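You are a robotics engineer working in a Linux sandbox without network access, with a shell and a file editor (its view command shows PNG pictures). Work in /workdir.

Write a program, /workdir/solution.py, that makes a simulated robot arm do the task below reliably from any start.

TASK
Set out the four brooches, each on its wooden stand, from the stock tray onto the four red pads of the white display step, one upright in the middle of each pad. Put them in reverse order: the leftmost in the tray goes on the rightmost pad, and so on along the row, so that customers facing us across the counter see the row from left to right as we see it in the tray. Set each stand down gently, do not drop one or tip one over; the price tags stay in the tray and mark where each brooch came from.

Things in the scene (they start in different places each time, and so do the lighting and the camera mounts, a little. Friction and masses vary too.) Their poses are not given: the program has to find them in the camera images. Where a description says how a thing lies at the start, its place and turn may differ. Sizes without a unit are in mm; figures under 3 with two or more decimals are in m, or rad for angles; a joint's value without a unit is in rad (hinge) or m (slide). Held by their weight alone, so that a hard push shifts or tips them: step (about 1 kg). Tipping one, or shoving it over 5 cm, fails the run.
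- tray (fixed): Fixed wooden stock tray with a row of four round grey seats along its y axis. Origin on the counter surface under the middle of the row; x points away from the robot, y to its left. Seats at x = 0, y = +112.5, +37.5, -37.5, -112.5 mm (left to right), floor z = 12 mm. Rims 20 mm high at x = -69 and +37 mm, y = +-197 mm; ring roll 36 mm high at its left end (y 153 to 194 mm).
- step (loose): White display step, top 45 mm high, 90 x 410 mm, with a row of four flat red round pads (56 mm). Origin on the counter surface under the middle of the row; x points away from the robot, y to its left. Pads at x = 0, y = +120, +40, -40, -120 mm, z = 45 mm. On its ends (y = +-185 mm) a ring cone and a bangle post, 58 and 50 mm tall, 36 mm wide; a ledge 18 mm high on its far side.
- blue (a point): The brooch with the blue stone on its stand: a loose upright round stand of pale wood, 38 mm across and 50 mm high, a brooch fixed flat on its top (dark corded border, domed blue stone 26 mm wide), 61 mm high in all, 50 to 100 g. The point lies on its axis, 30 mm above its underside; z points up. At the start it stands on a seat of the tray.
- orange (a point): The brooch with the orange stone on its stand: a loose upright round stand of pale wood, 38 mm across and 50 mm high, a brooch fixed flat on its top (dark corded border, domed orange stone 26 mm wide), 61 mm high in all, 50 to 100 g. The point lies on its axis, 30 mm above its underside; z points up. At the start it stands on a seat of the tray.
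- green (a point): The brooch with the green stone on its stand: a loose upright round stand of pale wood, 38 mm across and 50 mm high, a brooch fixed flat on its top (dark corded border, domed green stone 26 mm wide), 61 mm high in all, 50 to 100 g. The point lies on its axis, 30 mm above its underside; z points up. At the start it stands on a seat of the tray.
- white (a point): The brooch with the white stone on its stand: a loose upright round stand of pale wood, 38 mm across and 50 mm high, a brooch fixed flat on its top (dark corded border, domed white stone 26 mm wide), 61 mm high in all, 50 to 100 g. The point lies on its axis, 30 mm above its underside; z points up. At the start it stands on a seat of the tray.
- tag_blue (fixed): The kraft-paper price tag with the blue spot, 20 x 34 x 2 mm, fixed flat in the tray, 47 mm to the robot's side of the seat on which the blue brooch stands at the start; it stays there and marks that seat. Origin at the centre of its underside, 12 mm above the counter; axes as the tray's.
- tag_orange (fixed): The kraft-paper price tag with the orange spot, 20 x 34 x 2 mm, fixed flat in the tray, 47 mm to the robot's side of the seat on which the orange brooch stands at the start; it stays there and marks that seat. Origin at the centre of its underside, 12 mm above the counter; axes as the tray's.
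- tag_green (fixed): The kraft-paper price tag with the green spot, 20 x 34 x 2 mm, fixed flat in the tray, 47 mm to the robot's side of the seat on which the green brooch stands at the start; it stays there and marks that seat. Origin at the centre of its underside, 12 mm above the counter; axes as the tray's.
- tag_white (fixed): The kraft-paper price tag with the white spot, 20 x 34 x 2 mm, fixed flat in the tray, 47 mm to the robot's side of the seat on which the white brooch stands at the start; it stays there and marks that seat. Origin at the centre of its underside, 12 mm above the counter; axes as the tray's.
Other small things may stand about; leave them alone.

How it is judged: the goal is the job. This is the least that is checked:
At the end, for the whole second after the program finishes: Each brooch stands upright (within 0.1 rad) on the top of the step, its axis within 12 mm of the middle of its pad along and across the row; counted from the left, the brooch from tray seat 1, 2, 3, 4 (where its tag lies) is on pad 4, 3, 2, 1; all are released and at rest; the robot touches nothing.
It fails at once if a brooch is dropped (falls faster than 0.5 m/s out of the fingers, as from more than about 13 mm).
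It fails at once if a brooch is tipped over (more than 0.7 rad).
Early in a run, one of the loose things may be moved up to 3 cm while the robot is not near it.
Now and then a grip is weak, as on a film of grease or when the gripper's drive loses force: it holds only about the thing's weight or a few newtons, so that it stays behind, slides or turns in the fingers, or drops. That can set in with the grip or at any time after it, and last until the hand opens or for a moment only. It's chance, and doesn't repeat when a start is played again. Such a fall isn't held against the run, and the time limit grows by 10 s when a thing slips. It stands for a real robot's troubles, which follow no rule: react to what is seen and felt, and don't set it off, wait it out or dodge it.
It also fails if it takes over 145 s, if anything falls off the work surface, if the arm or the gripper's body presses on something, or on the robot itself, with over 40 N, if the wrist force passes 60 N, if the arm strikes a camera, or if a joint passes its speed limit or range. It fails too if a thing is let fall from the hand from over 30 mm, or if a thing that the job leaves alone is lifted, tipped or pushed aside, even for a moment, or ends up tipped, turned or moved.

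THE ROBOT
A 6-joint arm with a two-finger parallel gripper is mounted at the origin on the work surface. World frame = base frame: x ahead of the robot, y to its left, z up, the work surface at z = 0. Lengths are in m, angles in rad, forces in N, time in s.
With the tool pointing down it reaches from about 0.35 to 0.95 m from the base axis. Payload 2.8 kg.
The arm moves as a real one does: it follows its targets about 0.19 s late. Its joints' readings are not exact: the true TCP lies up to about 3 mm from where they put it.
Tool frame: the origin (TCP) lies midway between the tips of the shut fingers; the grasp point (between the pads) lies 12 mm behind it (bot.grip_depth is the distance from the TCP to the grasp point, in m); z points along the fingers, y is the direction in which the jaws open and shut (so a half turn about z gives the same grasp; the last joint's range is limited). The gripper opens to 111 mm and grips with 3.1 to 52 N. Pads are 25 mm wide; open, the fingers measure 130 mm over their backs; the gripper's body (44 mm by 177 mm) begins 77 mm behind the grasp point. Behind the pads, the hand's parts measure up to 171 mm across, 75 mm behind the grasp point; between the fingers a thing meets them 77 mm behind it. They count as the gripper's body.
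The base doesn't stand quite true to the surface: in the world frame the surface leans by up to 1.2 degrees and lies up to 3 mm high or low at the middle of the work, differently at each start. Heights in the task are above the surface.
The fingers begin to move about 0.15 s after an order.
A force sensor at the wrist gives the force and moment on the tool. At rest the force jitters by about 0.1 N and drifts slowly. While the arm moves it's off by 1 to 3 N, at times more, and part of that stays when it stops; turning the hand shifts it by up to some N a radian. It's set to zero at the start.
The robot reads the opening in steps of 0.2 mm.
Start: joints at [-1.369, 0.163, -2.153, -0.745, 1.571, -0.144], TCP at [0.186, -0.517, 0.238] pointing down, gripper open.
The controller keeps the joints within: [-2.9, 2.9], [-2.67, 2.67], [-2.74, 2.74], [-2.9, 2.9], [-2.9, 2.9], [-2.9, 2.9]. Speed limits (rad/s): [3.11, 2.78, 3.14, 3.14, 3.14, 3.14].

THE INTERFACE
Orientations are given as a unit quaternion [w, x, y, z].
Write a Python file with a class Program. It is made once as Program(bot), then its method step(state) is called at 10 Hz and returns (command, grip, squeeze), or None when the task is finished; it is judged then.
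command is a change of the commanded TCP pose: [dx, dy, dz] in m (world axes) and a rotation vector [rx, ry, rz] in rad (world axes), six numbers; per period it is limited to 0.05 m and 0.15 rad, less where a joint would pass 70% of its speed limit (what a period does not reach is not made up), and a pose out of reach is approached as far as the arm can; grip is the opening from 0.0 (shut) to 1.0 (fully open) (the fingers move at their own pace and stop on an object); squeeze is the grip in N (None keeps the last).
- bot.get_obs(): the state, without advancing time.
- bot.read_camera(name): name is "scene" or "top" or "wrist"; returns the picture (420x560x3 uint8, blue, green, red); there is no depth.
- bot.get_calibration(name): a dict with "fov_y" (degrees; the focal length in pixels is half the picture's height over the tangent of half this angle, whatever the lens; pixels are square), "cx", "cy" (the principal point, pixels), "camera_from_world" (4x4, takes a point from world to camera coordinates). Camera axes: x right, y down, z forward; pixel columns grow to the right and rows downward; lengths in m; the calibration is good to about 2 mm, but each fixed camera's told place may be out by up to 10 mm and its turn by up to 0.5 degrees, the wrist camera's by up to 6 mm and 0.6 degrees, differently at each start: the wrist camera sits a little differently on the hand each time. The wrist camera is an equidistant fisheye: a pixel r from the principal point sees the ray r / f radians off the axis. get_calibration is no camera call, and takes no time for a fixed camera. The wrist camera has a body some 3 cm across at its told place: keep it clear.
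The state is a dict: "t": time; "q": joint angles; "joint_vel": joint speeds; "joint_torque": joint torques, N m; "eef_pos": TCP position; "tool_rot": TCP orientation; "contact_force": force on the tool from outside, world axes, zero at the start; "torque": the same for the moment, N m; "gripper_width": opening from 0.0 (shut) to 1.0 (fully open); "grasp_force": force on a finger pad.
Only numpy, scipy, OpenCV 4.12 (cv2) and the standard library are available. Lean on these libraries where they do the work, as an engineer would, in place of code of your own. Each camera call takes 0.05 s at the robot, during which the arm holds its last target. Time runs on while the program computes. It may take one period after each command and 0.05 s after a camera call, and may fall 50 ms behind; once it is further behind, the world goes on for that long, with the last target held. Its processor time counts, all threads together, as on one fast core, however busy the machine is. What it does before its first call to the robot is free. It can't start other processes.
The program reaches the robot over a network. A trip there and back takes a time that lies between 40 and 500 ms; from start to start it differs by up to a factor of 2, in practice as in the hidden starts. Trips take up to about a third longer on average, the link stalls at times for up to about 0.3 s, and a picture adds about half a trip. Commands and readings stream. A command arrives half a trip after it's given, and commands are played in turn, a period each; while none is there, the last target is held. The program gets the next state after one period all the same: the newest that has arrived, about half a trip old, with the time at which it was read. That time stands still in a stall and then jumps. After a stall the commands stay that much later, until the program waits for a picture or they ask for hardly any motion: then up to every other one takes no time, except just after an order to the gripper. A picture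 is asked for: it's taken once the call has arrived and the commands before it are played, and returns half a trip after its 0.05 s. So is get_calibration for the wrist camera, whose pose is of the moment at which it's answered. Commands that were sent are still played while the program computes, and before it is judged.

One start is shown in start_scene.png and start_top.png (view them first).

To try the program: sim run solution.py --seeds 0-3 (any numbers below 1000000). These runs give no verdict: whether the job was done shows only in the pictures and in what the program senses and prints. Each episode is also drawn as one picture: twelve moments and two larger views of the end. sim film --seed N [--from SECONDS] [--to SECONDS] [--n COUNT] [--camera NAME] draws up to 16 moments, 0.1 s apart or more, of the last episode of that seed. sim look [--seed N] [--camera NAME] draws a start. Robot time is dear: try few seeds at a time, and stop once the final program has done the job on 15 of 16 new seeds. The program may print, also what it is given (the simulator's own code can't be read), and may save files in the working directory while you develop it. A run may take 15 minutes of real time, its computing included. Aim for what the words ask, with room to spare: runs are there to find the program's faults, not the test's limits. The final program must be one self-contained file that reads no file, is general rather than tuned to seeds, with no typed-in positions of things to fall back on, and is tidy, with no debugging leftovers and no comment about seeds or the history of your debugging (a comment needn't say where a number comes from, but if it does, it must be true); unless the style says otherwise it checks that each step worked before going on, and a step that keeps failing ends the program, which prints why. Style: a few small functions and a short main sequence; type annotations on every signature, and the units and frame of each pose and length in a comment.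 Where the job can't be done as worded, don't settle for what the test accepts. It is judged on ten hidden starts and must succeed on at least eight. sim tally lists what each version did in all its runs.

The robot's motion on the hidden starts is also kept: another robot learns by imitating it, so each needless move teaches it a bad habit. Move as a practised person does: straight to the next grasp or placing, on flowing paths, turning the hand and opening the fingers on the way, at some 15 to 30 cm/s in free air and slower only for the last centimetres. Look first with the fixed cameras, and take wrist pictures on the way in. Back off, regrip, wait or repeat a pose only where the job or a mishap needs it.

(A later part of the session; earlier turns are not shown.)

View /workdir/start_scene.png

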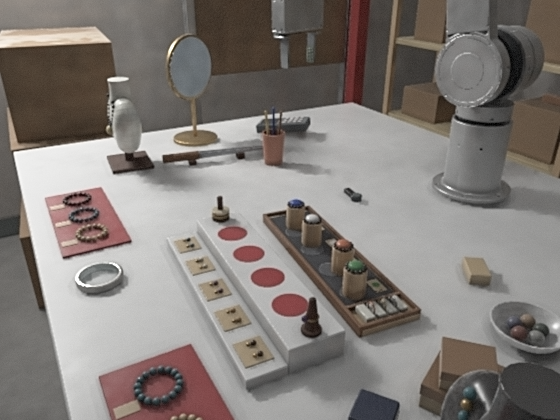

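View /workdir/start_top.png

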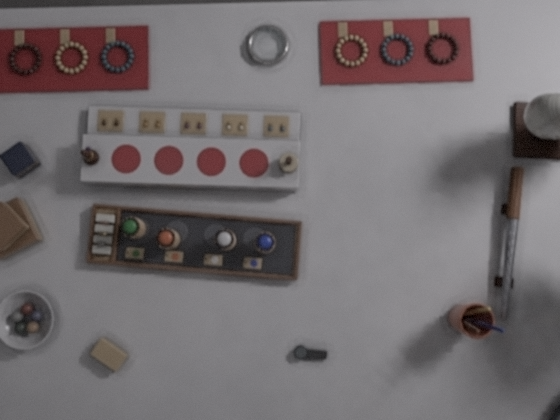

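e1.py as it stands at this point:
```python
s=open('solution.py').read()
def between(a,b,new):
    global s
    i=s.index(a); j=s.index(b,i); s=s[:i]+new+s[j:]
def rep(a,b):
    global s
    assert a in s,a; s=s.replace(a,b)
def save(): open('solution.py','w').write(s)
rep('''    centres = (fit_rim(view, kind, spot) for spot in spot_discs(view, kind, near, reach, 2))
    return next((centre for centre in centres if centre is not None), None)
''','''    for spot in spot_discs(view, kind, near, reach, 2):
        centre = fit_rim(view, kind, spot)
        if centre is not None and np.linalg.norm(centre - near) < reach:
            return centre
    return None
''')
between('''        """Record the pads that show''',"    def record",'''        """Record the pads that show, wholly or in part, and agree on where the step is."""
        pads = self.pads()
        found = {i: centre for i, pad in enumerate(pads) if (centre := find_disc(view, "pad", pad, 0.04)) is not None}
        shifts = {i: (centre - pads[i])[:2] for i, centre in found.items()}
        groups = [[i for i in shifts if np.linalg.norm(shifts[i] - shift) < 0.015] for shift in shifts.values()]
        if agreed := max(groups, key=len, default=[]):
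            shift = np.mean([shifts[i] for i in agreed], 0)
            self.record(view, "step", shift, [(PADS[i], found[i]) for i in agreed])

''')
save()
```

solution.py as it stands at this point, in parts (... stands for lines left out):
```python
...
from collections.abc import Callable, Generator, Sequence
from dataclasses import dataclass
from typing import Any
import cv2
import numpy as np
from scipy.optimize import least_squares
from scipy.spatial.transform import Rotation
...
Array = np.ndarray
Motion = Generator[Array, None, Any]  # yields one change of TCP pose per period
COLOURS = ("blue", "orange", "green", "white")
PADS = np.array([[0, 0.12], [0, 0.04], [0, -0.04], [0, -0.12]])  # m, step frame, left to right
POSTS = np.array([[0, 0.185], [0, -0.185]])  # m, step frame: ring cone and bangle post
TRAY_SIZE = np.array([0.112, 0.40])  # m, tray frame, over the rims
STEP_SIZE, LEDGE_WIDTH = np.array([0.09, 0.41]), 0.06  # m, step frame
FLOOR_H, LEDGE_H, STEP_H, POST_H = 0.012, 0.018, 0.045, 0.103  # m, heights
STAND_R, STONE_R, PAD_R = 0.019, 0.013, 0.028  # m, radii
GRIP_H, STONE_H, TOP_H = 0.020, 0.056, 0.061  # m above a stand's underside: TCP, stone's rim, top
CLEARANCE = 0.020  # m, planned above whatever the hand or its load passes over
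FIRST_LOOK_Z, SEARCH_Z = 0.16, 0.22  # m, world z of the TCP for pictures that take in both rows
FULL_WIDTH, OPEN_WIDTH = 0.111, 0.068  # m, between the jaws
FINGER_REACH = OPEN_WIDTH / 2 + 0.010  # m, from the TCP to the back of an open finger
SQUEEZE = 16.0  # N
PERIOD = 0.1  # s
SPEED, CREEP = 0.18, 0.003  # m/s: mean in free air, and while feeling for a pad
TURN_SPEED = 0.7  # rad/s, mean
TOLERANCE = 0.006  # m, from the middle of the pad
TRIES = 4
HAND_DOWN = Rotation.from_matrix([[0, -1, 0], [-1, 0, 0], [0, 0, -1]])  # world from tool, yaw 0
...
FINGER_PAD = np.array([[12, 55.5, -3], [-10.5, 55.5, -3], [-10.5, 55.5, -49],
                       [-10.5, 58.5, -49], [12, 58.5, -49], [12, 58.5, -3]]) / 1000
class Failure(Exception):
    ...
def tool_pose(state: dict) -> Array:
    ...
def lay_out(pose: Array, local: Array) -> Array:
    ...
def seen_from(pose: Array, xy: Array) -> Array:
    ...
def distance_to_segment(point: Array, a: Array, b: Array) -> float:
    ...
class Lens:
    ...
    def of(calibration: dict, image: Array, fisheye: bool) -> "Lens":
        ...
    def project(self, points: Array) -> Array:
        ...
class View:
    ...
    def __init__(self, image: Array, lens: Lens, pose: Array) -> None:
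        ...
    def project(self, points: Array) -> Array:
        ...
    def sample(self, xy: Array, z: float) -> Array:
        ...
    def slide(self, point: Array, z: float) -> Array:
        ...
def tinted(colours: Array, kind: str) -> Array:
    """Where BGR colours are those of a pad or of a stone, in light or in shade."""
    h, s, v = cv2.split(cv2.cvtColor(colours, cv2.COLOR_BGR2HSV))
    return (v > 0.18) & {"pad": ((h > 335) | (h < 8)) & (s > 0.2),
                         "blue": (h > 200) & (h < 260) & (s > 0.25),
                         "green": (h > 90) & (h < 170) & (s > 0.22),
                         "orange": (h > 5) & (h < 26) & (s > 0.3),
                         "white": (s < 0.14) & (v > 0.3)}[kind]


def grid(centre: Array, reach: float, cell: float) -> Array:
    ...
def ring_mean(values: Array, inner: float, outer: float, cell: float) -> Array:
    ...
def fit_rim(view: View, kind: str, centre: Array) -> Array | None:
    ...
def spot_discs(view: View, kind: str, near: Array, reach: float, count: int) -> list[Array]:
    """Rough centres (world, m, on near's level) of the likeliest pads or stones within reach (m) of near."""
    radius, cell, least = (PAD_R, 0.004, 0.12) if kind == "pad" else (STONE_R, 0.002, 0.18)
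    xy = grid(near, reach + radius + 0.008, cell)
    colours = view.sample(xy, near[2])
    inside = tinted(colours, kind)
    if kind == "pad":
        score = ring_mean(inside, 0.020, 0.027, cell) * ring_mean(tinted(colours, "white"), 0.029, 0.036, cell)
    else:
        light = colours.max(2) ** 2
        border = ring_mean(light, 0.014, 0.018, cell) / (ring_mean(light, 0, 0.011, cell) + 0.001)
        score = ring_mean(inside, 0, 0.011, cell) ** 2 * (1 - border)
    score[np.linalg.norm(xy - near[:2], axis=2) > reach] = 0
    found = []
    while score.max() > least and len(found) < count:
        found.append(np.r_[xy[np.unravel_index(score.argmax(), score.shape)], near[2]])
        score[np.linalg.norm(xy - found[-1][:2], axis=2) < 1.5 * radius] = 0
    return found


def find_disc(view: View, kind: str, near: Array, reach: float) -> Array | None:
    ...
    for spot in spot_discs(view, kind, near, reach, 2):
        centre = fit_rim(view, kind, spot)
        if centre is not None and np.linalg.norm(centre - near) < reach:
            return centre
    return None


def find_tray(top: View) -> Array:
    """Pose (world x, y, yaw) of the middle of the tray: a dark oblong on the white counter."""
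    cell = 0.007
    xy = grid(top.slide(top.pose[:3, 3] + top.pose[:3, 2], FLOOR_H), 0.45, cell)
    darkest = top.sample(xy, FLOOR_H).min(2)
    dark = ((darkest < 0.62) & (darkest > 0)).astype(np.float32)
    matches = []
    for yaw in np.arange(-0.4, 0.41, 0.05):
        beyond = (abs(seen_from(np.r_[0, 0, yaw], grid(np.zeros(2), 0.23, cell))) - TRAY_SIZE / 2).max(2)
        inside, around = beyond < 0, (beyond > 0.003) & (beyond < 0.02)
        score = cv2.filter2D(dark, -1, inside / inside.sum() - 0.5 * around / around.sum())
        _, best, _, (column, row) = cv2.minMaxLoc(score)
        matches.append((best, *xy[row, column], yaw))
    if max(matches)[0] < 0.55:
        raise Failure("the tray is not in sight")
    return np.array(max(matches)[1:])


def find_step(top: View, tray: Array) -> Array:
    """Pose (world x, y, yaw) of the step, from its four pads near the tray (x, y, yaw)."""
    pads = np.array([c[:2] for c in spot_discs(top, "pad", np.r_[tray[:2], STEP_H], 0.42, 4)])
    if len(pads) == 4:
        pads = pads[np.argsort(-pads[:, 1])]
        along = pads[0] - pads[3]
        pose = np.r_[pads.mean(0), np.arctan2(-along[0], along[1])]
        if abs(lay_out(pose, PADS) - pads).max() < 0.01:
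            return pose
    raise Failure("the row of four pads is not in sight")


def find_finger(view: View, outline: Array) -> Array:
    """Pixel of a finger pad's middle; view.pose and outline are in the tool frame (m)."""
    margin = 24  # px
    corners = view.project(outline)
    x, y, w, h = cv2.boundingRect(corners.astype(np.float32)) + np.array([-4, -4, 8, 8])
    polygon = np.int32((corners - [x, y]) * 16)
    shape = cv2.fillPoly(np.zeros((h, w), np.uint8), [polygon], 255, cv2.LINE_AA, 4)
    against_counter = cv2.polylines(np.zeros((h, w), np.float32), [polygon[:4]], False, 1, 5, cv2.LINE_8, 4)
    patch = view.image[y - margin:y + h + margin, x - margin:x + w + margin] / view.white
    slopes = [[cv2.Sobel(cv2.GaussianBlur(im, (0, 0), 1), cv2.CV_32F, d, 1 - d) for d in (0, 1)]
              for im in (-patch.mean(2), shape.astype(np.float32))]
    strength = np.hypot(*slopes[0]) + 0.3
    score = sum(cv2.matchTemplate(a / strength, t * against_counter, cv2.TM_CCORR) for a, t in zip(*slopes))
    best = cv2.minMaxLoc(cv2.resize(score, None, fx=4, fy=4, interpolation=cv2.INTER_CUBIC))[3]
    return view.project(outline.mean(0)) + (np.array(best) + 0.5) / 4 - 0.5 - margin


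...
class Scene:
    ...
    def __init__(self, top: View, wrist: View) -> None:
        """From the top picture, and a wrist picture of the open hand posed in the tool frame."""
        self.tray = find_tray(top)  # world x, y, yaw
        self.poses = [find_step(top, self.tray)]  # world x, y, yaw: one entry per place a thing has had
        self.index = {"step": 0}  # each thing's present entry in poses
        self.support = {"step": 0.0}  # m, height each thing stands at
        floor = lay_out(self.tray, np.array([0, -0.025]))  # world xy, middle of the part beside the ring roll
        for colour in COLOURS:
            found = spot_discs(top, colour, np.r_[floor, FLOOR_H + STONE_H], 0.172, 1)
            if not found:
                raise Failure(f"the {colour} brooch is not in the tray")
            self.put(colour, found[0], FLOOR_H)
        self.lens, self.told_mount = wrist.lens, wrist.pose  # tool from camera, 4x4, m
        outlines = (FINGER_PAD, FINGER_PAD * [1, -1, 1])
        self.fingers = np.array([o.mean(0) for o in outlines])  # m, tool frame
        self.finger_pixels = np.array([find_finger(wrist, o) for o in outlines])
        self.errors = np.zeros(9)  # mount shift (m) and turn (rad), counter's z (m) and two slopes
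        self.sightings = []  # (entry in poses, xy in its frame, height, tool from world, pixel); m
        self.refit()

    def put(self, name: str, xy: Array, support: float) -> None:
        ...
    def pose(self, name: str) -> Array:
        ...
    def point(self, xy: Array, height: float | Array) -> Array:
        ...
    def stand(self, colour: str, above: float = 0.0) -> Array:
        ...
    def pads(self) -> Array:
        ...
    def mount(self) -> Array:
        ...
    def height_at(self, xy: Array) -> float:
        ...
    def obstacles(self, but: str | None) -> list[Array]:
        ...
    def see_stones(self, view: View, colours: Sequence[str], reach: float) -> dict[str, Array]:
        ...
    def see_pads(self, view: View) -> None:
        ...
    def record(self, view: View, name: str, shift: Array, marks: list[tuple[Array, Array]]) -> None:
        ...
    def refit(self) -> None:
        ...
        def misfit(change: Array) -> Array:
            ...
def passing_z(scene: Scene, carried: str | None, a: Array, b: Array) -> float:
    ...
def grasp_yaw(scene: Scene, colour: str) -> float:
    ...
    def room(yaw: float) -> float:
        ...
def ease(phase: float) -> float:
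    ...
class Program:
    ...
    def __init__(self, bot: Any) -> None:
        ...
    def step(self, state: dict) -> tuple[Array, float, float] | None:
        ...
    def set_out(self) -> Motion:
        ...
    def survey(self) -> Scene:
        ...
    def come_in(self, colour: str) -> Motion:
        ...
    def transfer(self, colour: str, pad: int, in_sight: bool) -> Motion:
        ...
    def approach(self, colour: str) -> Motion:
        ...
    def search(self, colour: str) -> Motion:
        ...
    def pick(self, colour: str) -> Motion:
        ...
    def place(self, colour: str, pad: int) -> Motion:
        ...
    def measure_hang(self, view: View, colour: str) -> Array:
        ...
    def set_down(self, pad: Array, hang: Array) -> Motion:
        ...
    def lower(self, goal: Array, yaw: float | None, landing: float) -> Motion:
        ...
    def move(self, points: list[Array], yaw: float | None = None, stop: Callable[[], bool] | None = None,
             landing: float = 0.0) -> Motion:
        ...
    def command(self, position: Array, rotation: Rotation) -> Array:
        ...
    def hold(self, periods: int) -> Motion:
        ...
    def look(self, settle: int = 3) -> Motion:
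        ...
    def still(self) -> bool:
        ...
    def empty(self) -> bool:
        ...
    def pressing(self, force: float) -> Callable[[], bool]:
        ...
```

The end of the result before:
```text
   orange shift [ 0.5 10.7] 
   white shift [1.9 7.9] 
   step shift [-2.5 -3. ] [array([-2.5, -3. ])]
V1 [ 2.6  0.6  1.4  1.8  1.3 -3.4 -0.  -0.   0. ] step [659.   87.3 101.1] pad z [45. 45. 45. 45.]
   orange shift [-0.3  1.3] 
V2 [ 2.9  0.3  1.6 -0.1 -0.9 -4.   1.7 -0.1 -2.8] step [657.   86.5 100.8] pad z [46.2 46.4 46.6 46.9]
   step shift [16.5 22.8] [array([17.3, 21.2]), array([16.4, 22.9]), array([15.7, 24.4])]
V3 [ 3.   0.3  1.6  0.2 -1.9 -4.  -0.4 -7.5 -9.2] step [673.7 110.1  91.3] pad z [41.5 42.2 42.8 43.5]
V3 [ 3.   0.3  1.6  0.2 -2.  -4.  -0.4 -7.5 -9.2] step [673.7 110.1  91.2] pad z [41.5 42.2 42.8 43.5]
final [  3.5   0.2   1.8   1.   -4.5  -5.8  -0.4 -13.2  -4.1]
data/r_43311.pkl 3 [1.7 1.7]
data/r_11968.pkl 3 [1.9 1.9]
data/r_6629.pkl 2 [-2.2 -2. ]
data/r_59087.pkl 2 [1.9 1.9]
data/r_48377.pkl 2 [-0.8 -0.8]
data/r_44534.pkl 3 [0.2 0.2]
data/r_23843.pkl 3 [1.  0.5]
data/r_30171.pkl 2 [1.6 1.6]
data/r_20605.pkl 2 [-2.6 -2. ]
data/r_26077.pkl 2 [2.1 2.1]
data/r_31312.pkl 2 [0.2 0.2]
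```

```bash
cd /workdir; sim run solution.py --seeds 200-207 | grep -v drawn
```

```text
seed 200: ran (43.76 s, 0.24 s of it while the program computed)
  peaks (forces smoothed over 0.04 s; joint_speed as a share of its limit): {'wrist_N': 12.89, 'joint_speed': 0.32}
  printed:
    All four brooches are set out.
seed 201: ran (45.95 s, 0.23 s of it while the program computed)
  peaks (forces smoothed over 0.04 s; joint_speed as a share of its limit): {'wrist_N': 15.3, 'joint_speed': 0.29}
  printed:
    All four brooches are set out.
seed 202: ran (45.21 s, 0.24 s of it while the program computed)
  peaks (forces smoothed over 0.04 s; joint_speed as a share of its limit): {'wrist_N': 15.23, 'joint_speed': 0.28}
  printed:
    All four brooches are set out.
seed 203: ran (46.24 s, 0.33 s of it while the program computed)
  peaks (forces smoothed over 0.04 s; joint_speed as a share of its limit): {'wrist_N': 15.18, 'joint_speed': 0.29}
  printed:
    All four brooches are set out.
seed 204: ran (51.33 s, 0.33 s of it while the program computed)
  peaks (forces smoothed over 0.04 s; joint_speed as a share of its limit): {'wrist_N': 14.19, 'joint_speed': 0.31}
  printed:
    27.5 s: the white brooch slipped out of the fingers.
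    All four brooches are set out.
seed 205: ran (44.46 s, 0.22 s of it while the program computed)
  peaks (forces smoothed over 0.04 s; joint_speed as a share of its limit): {'wrist_N': 11.92, 'joint_speed': 0.31}
  printed:
    All four brooches are set out.
seed 206: ran (47.13 s, 0.22 s of it while the program computed)
  peaks (forces smoothed over 0.04 s; joint_speed as a share of its limit): {'wrist_N': 12.78, 'joint_speed': 0.31}
  printed:
    7.2 s: the white brooch slipped out of the fingers.
    All four brooches are set out.
seed 207: ran (2.63 s, 0.12 s of it while the program computed)
  peaks (forces smoothed over 0.04 s; joint_speed as a share of its limit): {'wrist_N': 0.02, 'joint_speed': 0.0}
  printed:
    Stopped: the row of four pads is not in sight.
8 run
```

```bash
cd /workdir; for s in 207; do sim look --seed $s --camera top; done; ls -t pics | head -3; cp pics/$(ls -t pics | head -1) a.png
```

View /workdir/a.png

```text
picture: /workdir/pics/look_1.png
look_1.png
film_45_206.png
film_45_205.png
```

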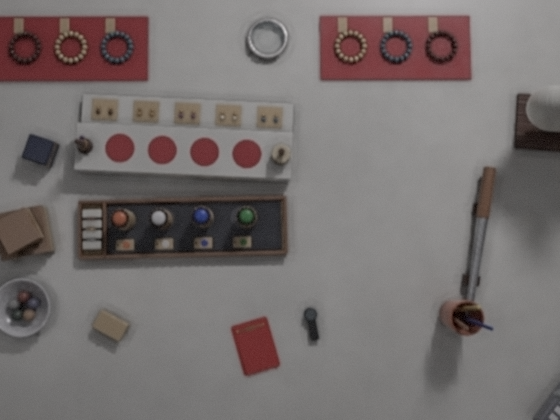

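```bash
cd /workdir; mkdir -p tops; cp a.png tops/207.png; for s in $(seq 300 339); do f=$(sim look --seed $s --camera top | sed 's/picture: //'); mv $f tops/$s.png; done
cat > t3.py <<'E'
import pickle,glob,sys
s=open('solution.py').read()
s=s.replace("        found.append(np.r_[xy[np.unr","        SC.append(round(float(score.max()),2))\n        found.append(np.r_[xy[np.unr").replace("    if max(matches)[0] <","    SC.append(round(float(max(matches)[0]),2))\n    if max(matches)[0] <")+"\nSC=[]\n"
exec(s)
cal=pickle.load(open(sorted(glob.glob('data/d_*'))[0],'rb'))['top_cal']
for f in sorted(glob.glob('tops/*')):
    im=cv2.imread(f); v=View(im,Lens.of(cal,im,False),np.linalg.inv(cal['camera_from_world'])); SC.clear(); t=find_tray(v); print(f,SC,end=' '); SC.clear()
    p=spot_discs(v,'pad',np.r_[t[:2],STEP_H],.42,5); print(SC,end=' ')
    try: find_step(v,t)
    except Failure: print('FAIL',np.round(np.array(p)[:,:2],3).tolist(),end=' ')
    for c in COLOURS:
        SC.clear(); p=spot_discs(v,c,np.r_[lay_out(t,np.array([0,-.025])),.068],.172,2); print(c[0],SC,end=" ")
    print()
E
python3 t3.py
```

```text
tops/207.png [0.81] [0.92, 0.91, 0.9, 0.54, 0.52] FAIL [[0.644, 0.11], [0.648, 0.194], [0.648, 0.274], [0.808, 0.25], [0.888, 0.25]] b [] o [] g [] w [0.51, 0.36] 
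tops/300.png [0.86] [0.95, 0.89, 0.88, 0.86, 0.5] b [0.66] o [0.69] g [] w [0.76, 0.3] 
tops/301.png [0.85] [0.95, 0.91, 0.9, 0.9, 0.42] b [0.72] o [0.73] g [0.63] w [0.8, 0.31] 
tops/302.png [0.82] [0.95, 0.95, 0.53, 0.51, 0.32] FAIL [[0.621, 0.154], [0.629, 0.074], [0.781, 0.25], [0.861, 0.25], [0.777, 0.326]] b [] o [] g [] w [0.44, 0.34] 
tops/303.png [0.87] [0.94, 0.94, 0.92, 0.9, 0.42] b [0.74] o [0.75] g [0.68] w [0.82, 0.33] 
tops/304.png [0.84] [0.94, 0.92, 0.89, 0.87, 0.55] b [0.65] o [0.6] g [0.41] w [0.75, 0.61] 
tops/305.png [0.83] [0.96, 0.94, 0.94, 0.92, 0.53] b [0.75] o [0.76] g [0.71] w [0.83, 0.32] 
tops/306.png [0.85] [1.0, 0.92, 0.9, 0.88, 0.53] b [0.66] o [0.68] g [0.4] w [0.76, 0.3] 
tops/307.png [0.85] [0.98, 0.94, 0.92, 0.81, 0.54] b [0.69] o [0.7] g [0.51] w [0.77, 0.31] 
tops/308.png [0.82] [0.99, 0.92, 0.88, 0.55, 0.42] FAIL [[0.618, -0.04], [0.634, -0.204], [0.626, -0.12], [0.81, 0.232], [0.25, -0.008]] b [0.77] o [0.78] g [0.73] w [0.85, 0.33] 
tops/309.png [0.85] [0.94, 0.92, 0.9, 0.86, 0.49] b [0.72] o [0.73] g [0.63] w [0.8, 0.35] 
tops/310.png [0.82] [0.94, 0.91, 0.9, 0.89, 0.52] b [0.74] o [0.76] g [0.68] w [0.82, 0.36] 
tops/311.png [0.87] [0.91, 0.9, 0.86, 0.86, 0.5] b [0.7] o [0.72] g [0.66] w [0.8, 0.34] 
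tops/312.png [0.83] [0.98, 0.96, 0.91, 0.88, 0.5] b [0.72] o [0.76, 0.19] g [0.69] w [0.82, 0.36] 
tops/313.png [0.81] [0.95, 0.94, 0.92, 0.92, 0.54] b [0.75] o [0.75] g [0.65] w [0.82, 0.37] 
tops/314.png [0.89] [0.97, 0.96, 0.96, 0.9, 0.54] b [0.64] o [0.71] g [0.57] w [0.81, 0.37] 
tops/315.png [0.85] [0.96, 0.95, 0.92, 0.91, 0.53] b [0.72] o [0.74] g [0.67] w [0.8, 0.31] 
tops/316.png [0.83] [0.95, 0.94, 0.92, 0.91, 0.41] b [0.71] o [0.75] g [0.61] w [0.81, 0.33] 
tops/317.png [0.86] [0.95, 0.92, 0.9, 0.85, 0.51] b [0.66] o [0.7] g [0.52] w [0.78, 0.34] 
tops/318.png [0.84] [0.92, 0.91, 0.86, 0.85, 0.42] b [0.67] o [0.71] g [0.52] w [0.78, 0.58] 
tops/319.png [0.84] [0.95, 0.9, 0.88, 0.83, 0.53] b [0.76] o [0.76] g [0.69] w [0.83, 0.43] 
tops/320.png [0.87] [1.0, 0.94, 0.94, 0.91, 0.49] b [0.74] o [0.75] g [0.71] w [0.83, 0.29] 
tops/321.png [0.8] [0.93, 0.93, 0.91, 0.9, 0.48] b [0.73] o [0.76] g [0.69] w [0.84, 0.43] 
tops/322.png [0.83] [0.96, 0.89, 0.88, 0.86, 0.5] b [0.67] o [0.67] g [0.42] w [0.77, 0.54] 
tops/323.png [0.84] [0.96, 0.95, 0.9, 0.9, 0.55] b [0.78] o [0.75] g [0.68] w [0.81, 0.24] 
tops/324.png [0.85] [0.94, 0.9, 0.89, 0.89, 0.42] b [0.74] o [0.76] g [0.57] w [0.85, 0.57] 
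tops/325.png [0.82] [0.91, 0.91, 0.9, 0.86, 0.43] b [0.67] o [0.7] g [0.6] w [0.79, 0.48] 
tops/326.png [0.85] [1.0, 0.97, 0.94, 0.92, 0.52] b [0.75] o [0.75] g [0.65] w [0.81, 0.44] 
tops/327.png [0.85] [0.94, 0.94, 0.88, 0.86, 0.41] b [0.74] o [0.78] g [0.65] w [0.85, 0.34] 
tops/328.png [0.84] [0.95, 0.95, 0.91, 0.85, 0.54] b [0.78] o [0.75] g [0.66] w [0.83, 0.28] 
tops/329.png [0.86] [0.92, 0.91, 0.87, 0.87, 0.4] b [0.64] o [0.65] g [] w [0.76, 0.5] 
tops/330.png [0.81] [0.94, 0.9, 0.88, 0.88, 0.54] b [0.74] o [0.77, 0.21] g [0.7] w [0.83, 0.29] 
tops/331.png [0.86] [1.0, 0.96, 0.92, 0.9, 0.41] b [0.72] o [0.75] g [0.55] w [0.8, 0.36] 
tops/332.png [0.84] [0.95, 0.94, 0.94, 0.91, 0.54] b [0.67] o [0.73] g [0.63] w [0.78, 0.47] 
tops/333.png [0.84] [0.95, 0.94, 0.91, 0.89, 0.56] b [0.65] o [0.71] g [0.46] w [0.78, 0.28] 
tops/334.png [0.85] [0.99, 0.96, 0.92, 0.91, 0.42] b [0.65] o [0.69] g [0.39] w [0.75, 0.5] 
tops/335.png [0.84] [0.97, 0.92, 0.91, 0.85, 0.42] b [0.7] o [0.76] g [0.61] w [0.82, 0.33] 
tops/336.png [0.89] [0.99, 0.97, 0.92, 0.9, 0.52] b [0.74] o [0.75] g [0.6] w [0.81, 0.27] 
tops/337.png [0.81] [0.94, 0.9, 0.89, 0.89, 0.52] b [0.67] o [0.72] g [0.55] w [0.79, 0.32] 
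tops/338.png [0.82] [0.96, 0.92, 0.92, 0.85, 0.54] b [0.7] o [0.74] g [0.58] w [0.81, 0.38] 
tops/339.png [0.89] [0.94, 0.94, 0.9, 0.9, 0.47] b [0.69] o [0.71] g [0.55] w [0.79, 0.36]
```

```bash
cd /workdir; cat > t4.py <<'E'
import pickle,glob
from solution import *
cal=pickle.load(open(sorted(glob.glob('data/d_*'))[0],'rb'))['top_cal']; ims=[]
for f in (207,302,308,300,329,334):
    im=cv2.imread(f'tops/{f}.png'); v=View(im,Lens.of(cal,im,False),np.linalg.inv(cal['camera_from_world'])); t=find_tray(v); print(f,t,v.white); im=im.copy()
    P=lay_out(t,np.array([[1,1],[1,-1],[-1,-1],[-1,1]])*TRAY_SIZE/2)
    cv2.polylines(im,[np.int32(v.project(np.c_[P,[.012]*4]))],True,(0,255,255)); ims.append(im)
cv2.imwrite('a.png',np.vstack([np.hstack(ims[:3]),np.hstack(ims[3:])]))
E
python3 t4.py
```

View /workdir/a.png

```text
207 [ 8.44212619e-01  4.34321652e-01 -1.11022302e-16] [133. 134. 136.]
302 [ 8.37212619e-01  4.34321652e-01 -1.11022302e-16] [134. 132. 135.]
308 [0.46621262 0.11232165 0.05      ] [137. 134. 139.]
300 [ 0.46621262 -0.03467835 -0.05      ] [130. 129. 132.]
329 [ 0.40321262 -0.02767835  0.15      ] [135. 133. 136.]
334 [ 0.41721262 -0.10467835 -0.05      ] [136. 135. 141.]
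```

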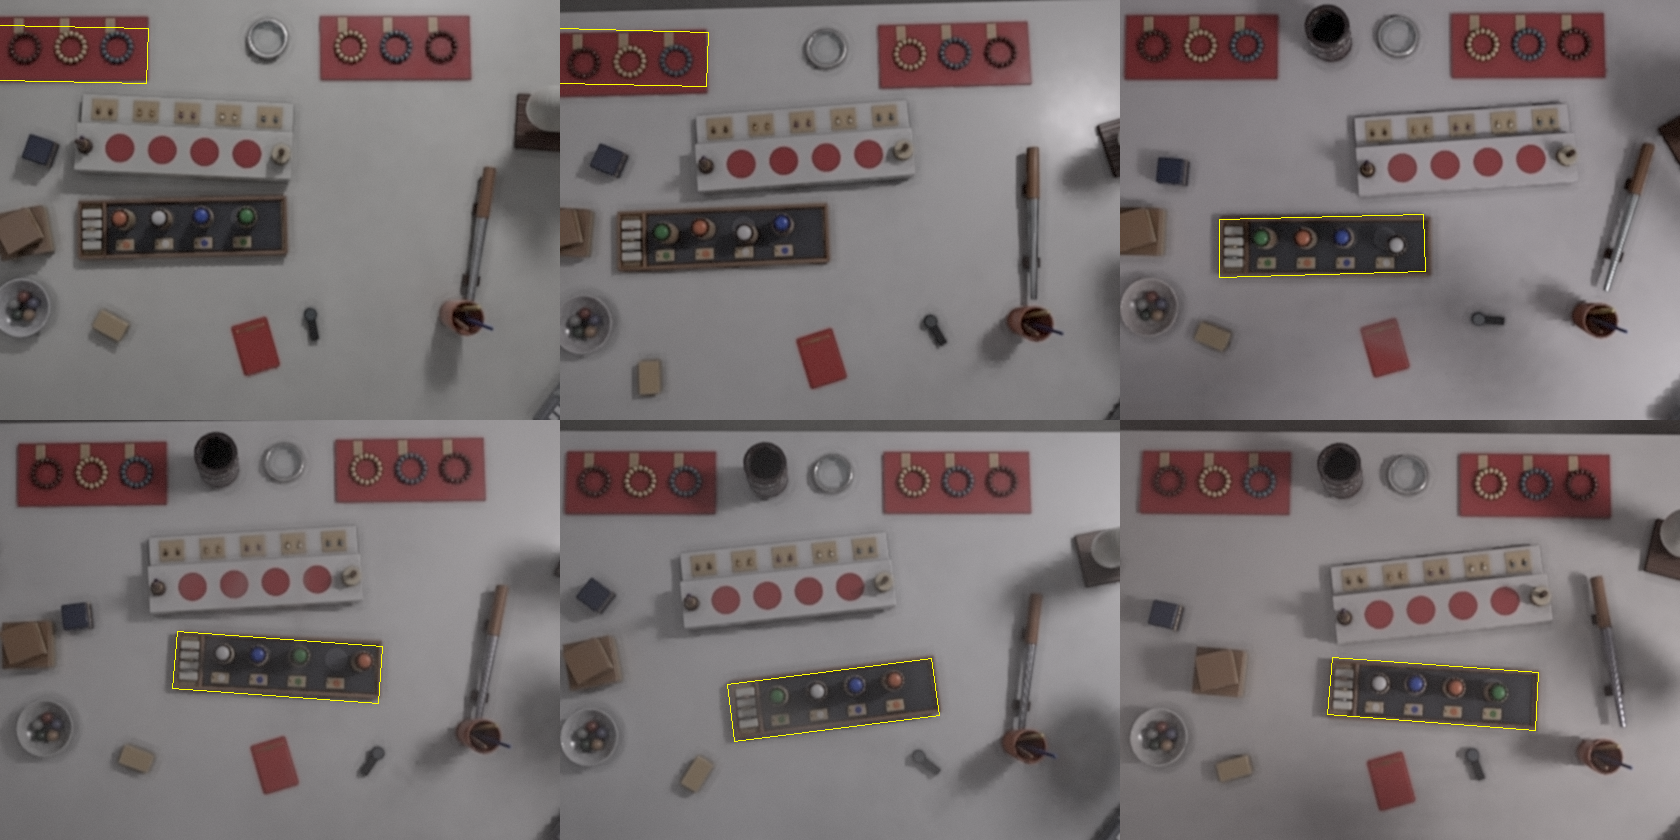

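```bash
cd /workdir; cat ed.py - > e1.py <<'E'
rep('(h < 260) & (s > 0.25)','(h < 260) & (s > 0.15)'); rep('(h < 170) & (s > 0.22)','(h < 170) & (s > 0.1)'); rep('(h < 26) & (s > 0.3)','(h < 26) & (s > 0.2)')
rep('(h < 8)) & (s > 0.2)','(h < 8)) & (s > 0.16)')
rep("in light or in shade","in shade or under glare")
i=s.index('def find_tray'); j=s.index('def find_step'); k=s.index('def find_finger')
s=s[:i]+s[j:k]+s[i:j]+s[k:]
rep('''def find_step(top: View, tray: Array) -> Array:
    """Pose (world x, y, yaw) of the step, from its four pads near the tray (x, y, yaw)."""
    pads = np.array([c[:2] for c in spot_discs(top, "pad", np.r_[tray[:2], STEP_H], 0.42, 4)])
''','''def find_step(top: View) -> Array:
    """Pose (world x, y, yaw) of the step, from its four pads."""
    middle = top.slide(top.pose[:3, 3] + top.pose[:3, 2], STEP_H)  # m, world: where the camera points
    pads = np.array([centre[:2] for centre in spot_discs(top, "pad", middle, 0.5, 4)])
''')
rep('''def find_tray(top: View) -> Array:
    """Pose (world x, y, yaw) of the middle of the tray: a dark oblong on the white counter."""
''','''def find_tray(top: View, step: Array) -> Array:
    """Pose (world x, y, yaw) of the middle of the tray: a dark oblong near the step (x, y, yaw)."""
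''')
rep('''    xy = grid(top.slide(top.pose[:3, 3] + top.pose[:3, 2], FLOOR_H), 0.45, cell)
    darkest = top.sample(xy, FLOOR_H).min(2)
    dark = ((darkest < 0.62) & (darkest > 0)).astype(np.float32)
''','''    xy = grid(step, 0.55, cell)
    colours = top.sample(xy, FLOOR_H)
    dark = ((colours.min(2) < 0.68) & (colours.min(2) > 0) & ~tinted(colours, "pad")).astype(np.float32)
''')
rep("inside / inside.sum() - 0.5 * around / around.sum())","inside / inside.sum() - around / around.sum(), borderType=cv2.BORDER_CONSTANT)")
rep("max(matches)[0] < 0.55","max(matches)[0] < 0.4")
rep('''        self.tray = find_tray(top)  # world x, y, yaw
        self.poses = [find_step(top, self.tray)]  # world x, y, yaw: one entry per place a thing has had
''','''        self.poses = [find_step(top)]  # world x, y, yaw: one entry per place a thing has had
        self.tray = find_tray(top, self.poses[0])  # world x, y, yaw
''')
save()
E
python3 e1.py;  for s in $(seq 340 399); do f=$(sim look --seed $s --camera top | sed 's/picture: //'); mv $f tops/$s.png; done
cat > t3.py <<'E'
import pickle,glob,sys
s=open('solution.py').read()
s=s.replace("        found.append(np.r_[xy[np.unr","        SC.append(round(float(score.max()),2))\n        found.append(np.r_[xy[np.unr").replace("    if max(matches)[0] <","    SC.append(round(float(max(matches)[0]),2))\n    if max(matches)[0] <").replace("score.max() > least","score.max() > .01")+"\nSC=[]\n"
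exec(s)
cal=pickle.load(open(sorted(glob.glob('data/d_*'))[0],'rb'))['top_cal']; R=[];N=[]
for f in sorted(glob.glob('tops/*')):
    im=cv2.imread(f); v=View(im,Lens.of(cal,im,False),np.linalg.inv(cal['camera_from_world'])); st=find_step(v); SC.clear(); t=find_tray(v,st); r=SC[:]; SC.clear()
    spot_discs(v,'pad',np.r_[.53,0,STEP_H],.5,5); r+=SC[3:]; P=[]
    for c in COLOURS:
        SC.clear(); p=spot_discs(v,c,np.r_[lay_out(t,np.array([0,-.025])),.068],.172,2); r+=(SC+[0])[:2]; P.append(seen_from(t,p[0]))
    P=np.array(sorted(P,key=lambda p:p[1])); r+=[*(st[:2]-t[:2]),t[2],st[2],*P[:,1],P[:,0].min(),P[:,0].max()]; R.append(r); N.append(f)
R=np.array(R)
for n,c in zip('tray pad4 pad5 b b2 o o2 g g2 w w2 dx dy tyaw syaw y4 y3 y2 y1 xmin xmax'.split(),R.T): print(n,np.round(np.percentile(c,[0,5,50,95,100]),3),N[c.argmin()],N[c.argmax()])
print('white margin',np.sort(R[:,9]-R[:,10])[:4])
E
python3 t3.py
```

```text
tray [0.52 0.61 0.78 0.84 0.88] tops/207.png tops/393.png
pad4 [0.85 0.86 0.9  0.95 0.96] tops/367.png tops/316.png
pad5 [0.48 0.52 0.55 0.57 0.59] tops/395.png tops/313.png
b [0.6  0.63 0.72 0.77 0.78] tops/365.png tops/323.png
b2 [0.02 0.02 0.03 0.04 0.06] tops/309.png tops/207.png
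o [0.48 0.67 0.74 0.78 0.78] tops/398.png tops/302.png
o2 [0.07 0.11 0.22 0.44 0.53] tops/387.png tops/371.png
g [0.08 0.51 0.66 0.72 0.74] tops/360.png tops/302.png
g2 [0.   0.   0.   0.02 0.02] tops/207.png tops/321.png
w [0.73 0.75 0.81 0.85 0.85] tops/341.png tops/207.png
w2 [0.19 0.23 0.35 0.54 0.64] tops/365.png tops/348.png
dx [0.098 0.14  0.161 0.196 0.224] tops/207.png tops/391.png
dy [-0.357 -0.245  0.     0.175  0.259] tops/365.png tops/301.png
tyaw [-0.1  -0.1   0.05  0.15  0.15] tops/312.png tops/301.png
syaw [-0.116 -0.1    0.033  0.133  0.178] tops/338.png tops/374.png
y4 [-0.177 -0.161 -0.121 -0.087 -0.079] tops/345.png tops/360.png
y3 [-0.075 -0.059 -0.039 -0.005  0.003] tops/342.png tops/360.png
y2 [0.011 0.019 0.037 0.072 0.079] tops/345.png tops/360.png
y1 [0.089 0.096 0.113 0.144 0.146] tops/331.png tops/388.png
xmin [-0.038 -0.009  0.008  0.02   0.027] tops/398.png tops/370.png
xmax [-0.026  0.013  0.018  0.025  0.03 ] tops/358.png tops/396.png
white margin [0.15 0.15 0.19 0.19]
```

```bash
cd /workdir; cat > t4.py <<'E'
import pickle,glob,sys
from solution import *
cal=pickle.load(open(sorted(glob.glob('data/d_*'))[0],'rb'))['top_cal']; ims=[]
for f in sys.argv[1:]:
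    im=cv2.imread(f'tops/{f}.png'); v=View(im,Lens.of(cal,im,False),np.linalg.inv(cal['camera_from_world'])); t=find_tray(v,find_step(v)); im=im.copy()
    P=lay_out(t,np.array([[1,1],[1,-1],[-1,-1],[-1,1]])*TRAY_SIZE/2)
    cv2.polylines(im,[np.int32(v.project(np.c_[P,[.012]*4]))],True,(0,255,255))
    ims.append(cv2.resize(im[130:340,50:460],None,fx=1.6,fy=1.6,interpolation=cv2.INTER_CUBIC))
cv2.imwrite('a.png',np.vstack([np.hstack(ims[i:i+3]) for i in range(0,len(ims),3)]))
E
python3 t4.py 207 365 358 360 398 345 371 388 391
```

View /workdir/a.png

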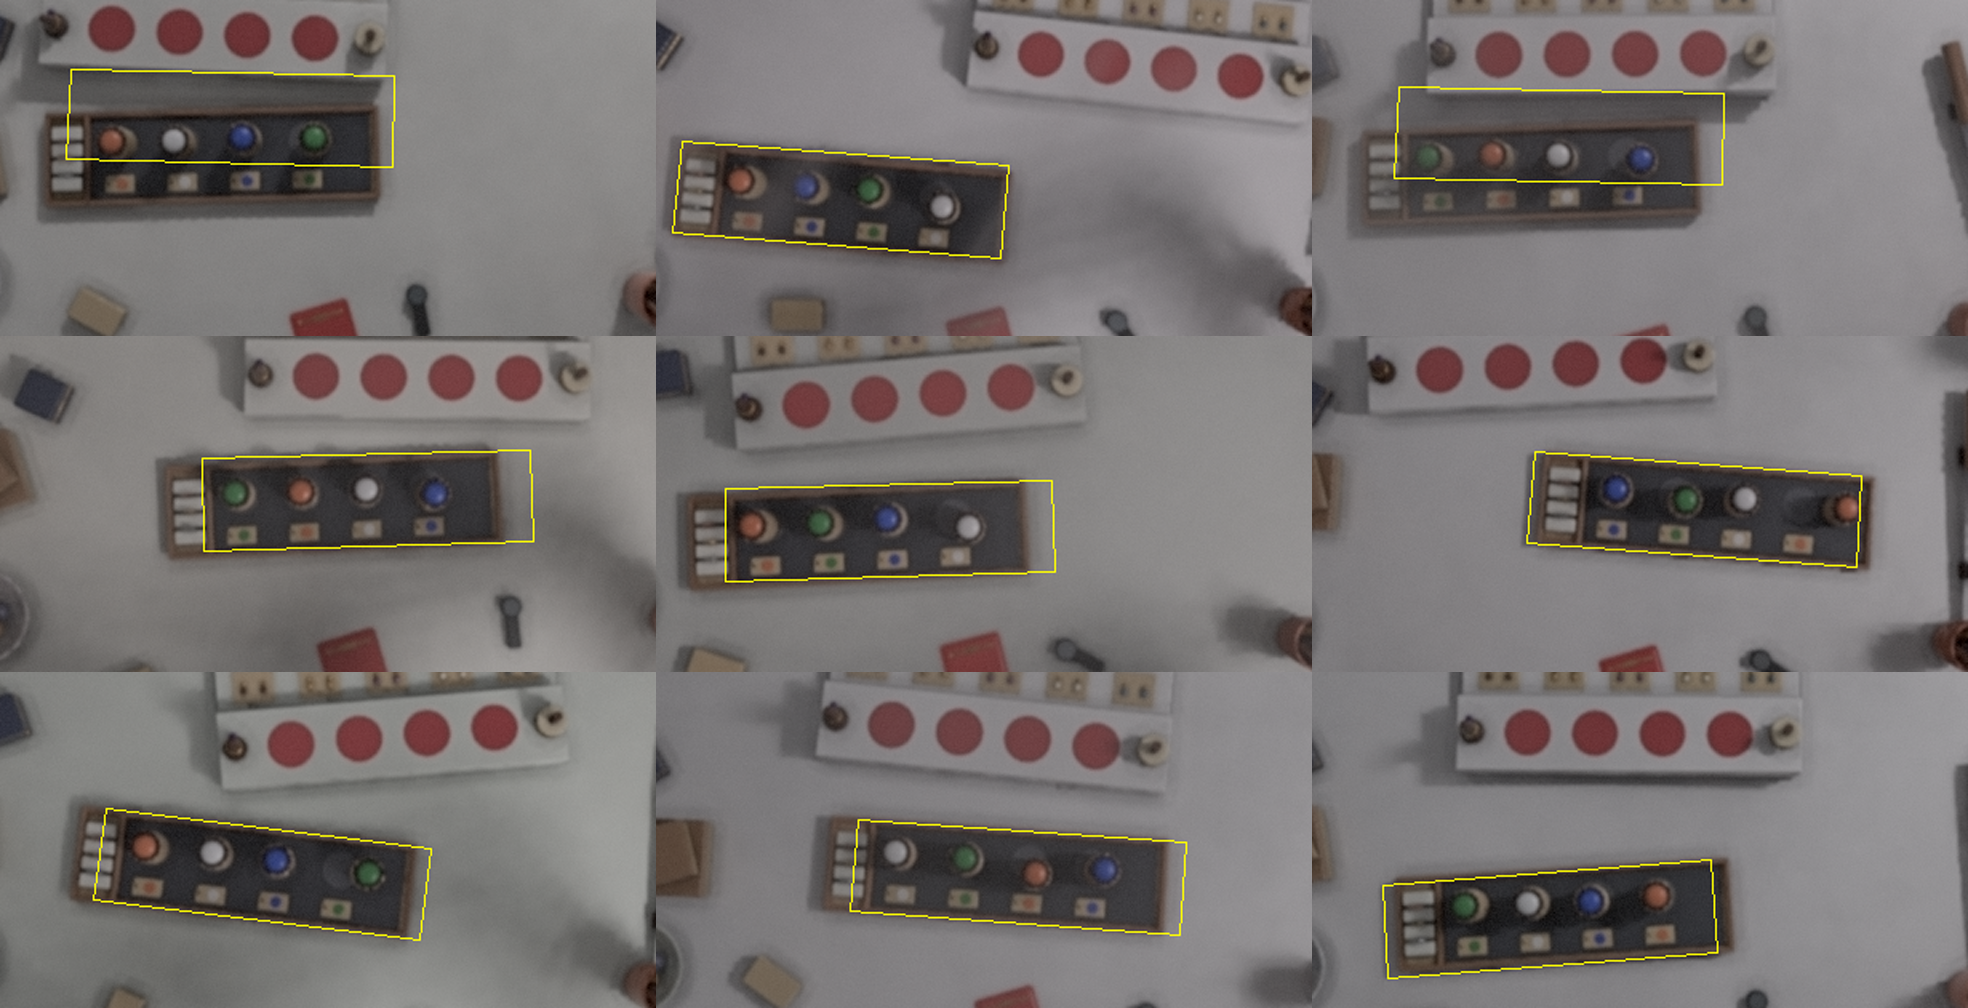

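```bash
cd /workdir; cat ed.py - > e1.py <<'E'
between("def find_tray","def find_finger",'''def find_tray(top: View, step: Array) -> Array:
    """Pose (world x, y, yaw) of the middle of the tray, a dark oblong with a brown rim, near the step (likewise)."""
    cell = 0.006
    xy = grid(step, 0.6, cell)
    colours = top.sample(xy, FLOOR_H)
    h, s, v = cv2.split(cv2.cvtColor(colours, cv2.COLOR_BGR2HSV))
    dark = np.clip(1 - v, 0, 0.6) * (v > 0)
    brown = np.minimum(s, 0.4) * ((h > 8) & (h < 45))
    matches = []
    for yaw in np.arange(-0.3, 0.31, 0.04):
        beyond = (abs(seen_from(np.r_[0, 0, yaw], grid(np.zeros(2), 0.22, cell))) - TRAY_SIZE / 2).max(2)
        floor, rim = beyond < -0.01, abs(beyond + 0.003) < 0.005
        score = (cv2.filter2D(dark, -1, floor / floor.sum(), borderType=cv2.BORDER_CONSTANT)
                 * cv2.filter2D(brown, -1, rim / rim.sum(), borderType=cv2.BORDER_CONSTANT))
        _, best, _, (column, row) = cv2.minMaxLoc(score)
        matches.append((best, *xy[row, column], yaw))
    if max(matches)[0] < 0.03:
        raise Failure("the tray is not in sight")
    return np.array(max(matches)[1:])


''')
rep("np.array([0, -0.025]))","np.array([0, -0.02]))"); rep("STONE_H], 0.172, 1)","STONE_H], 0.18, 1)")
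save()
E
python3 e1.py; sed -i 's/-.025\])),.068\],.172/-.02])),.068],.18/; s/max(matches)\[0\]),2)/max(matches)[0]),3)/' t3.py; time python3 t3.py; python3 t4.py 207 365 358 360 398 345 371 388 329
```

View /workdir/a.png

```text
tray [0.067 0.074 0.102 0.122 0.132] tops/367.png tops/310.png
pad4 [0.85 0.86 0.9  0.95 0.96] tops/367.png tops/316.png
pad5 [0.48 0.52 0.55 0.57 0.59] tops/395.png tops/313.png
b [0.6  0.63 0.72 0.77 0.78] tops/365.png tops/323.png
b2 [0.02 0.02 0.03 0.04 0.05] tops/306.png tops/207.png
o [0.64 0.68 0.74 0.78 0.79] tops/358.png tops/371.png
o2 [0.09 0.12 0.21 0.43 0.56] tops/318.png tops/371.png
g [0.37 0.55 0.66 0.72 0.75] tops/329.png tops/397.png
g2 [0.   0.   0.   0.02 0.02] tops/207.png tops/323.png
w [0.74 0.76 0.81 0.84 0.85] tops/376.png tops/207.png
w2 [0.23 0.28 0.36 0.55 0.64] tops/377.png tops/348.png
dx [0.132 0.144 0.162 0.198 0.216] tops/336.png tops/391.png
dy [-0.354 -0.252 -0.012  0.15   0.24 ] tops/365.png tops/301.png
tyaw [-0.1  -0.06  0.06  0.14  0.14] tops/312.png tops/301.png
syaw [-0.116 -0.1    0.033  0.133  0.178] tops/338.png tops/374.png
y4 [-0.167 -0.155 -0.127 -0.11  -0.094] tops/345.png tops/316.png
y3 [-0.074 -0.06  -0.04  -0.031 -0.016] tops/361.png tops/341.png
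y2 [0.019 0.029 0.037 0.044 0.051] tops/342.png tops/341.png
y1 [0.1   0.105 0.113 0.118 0.122] tops/331.png tops/374.png
xmin [-0.014 -0.01   0.007  0.016  0.02 ] tops/363.png tops/370.png
xmax [0.012 0.014 0.018 0.021 0.023] tops/360.png tops/370.png
white margin [0.16 0.18 0.18 0.2 ]

real	1m37.961s
user	1m35.644s
sys	0m2.868s
```

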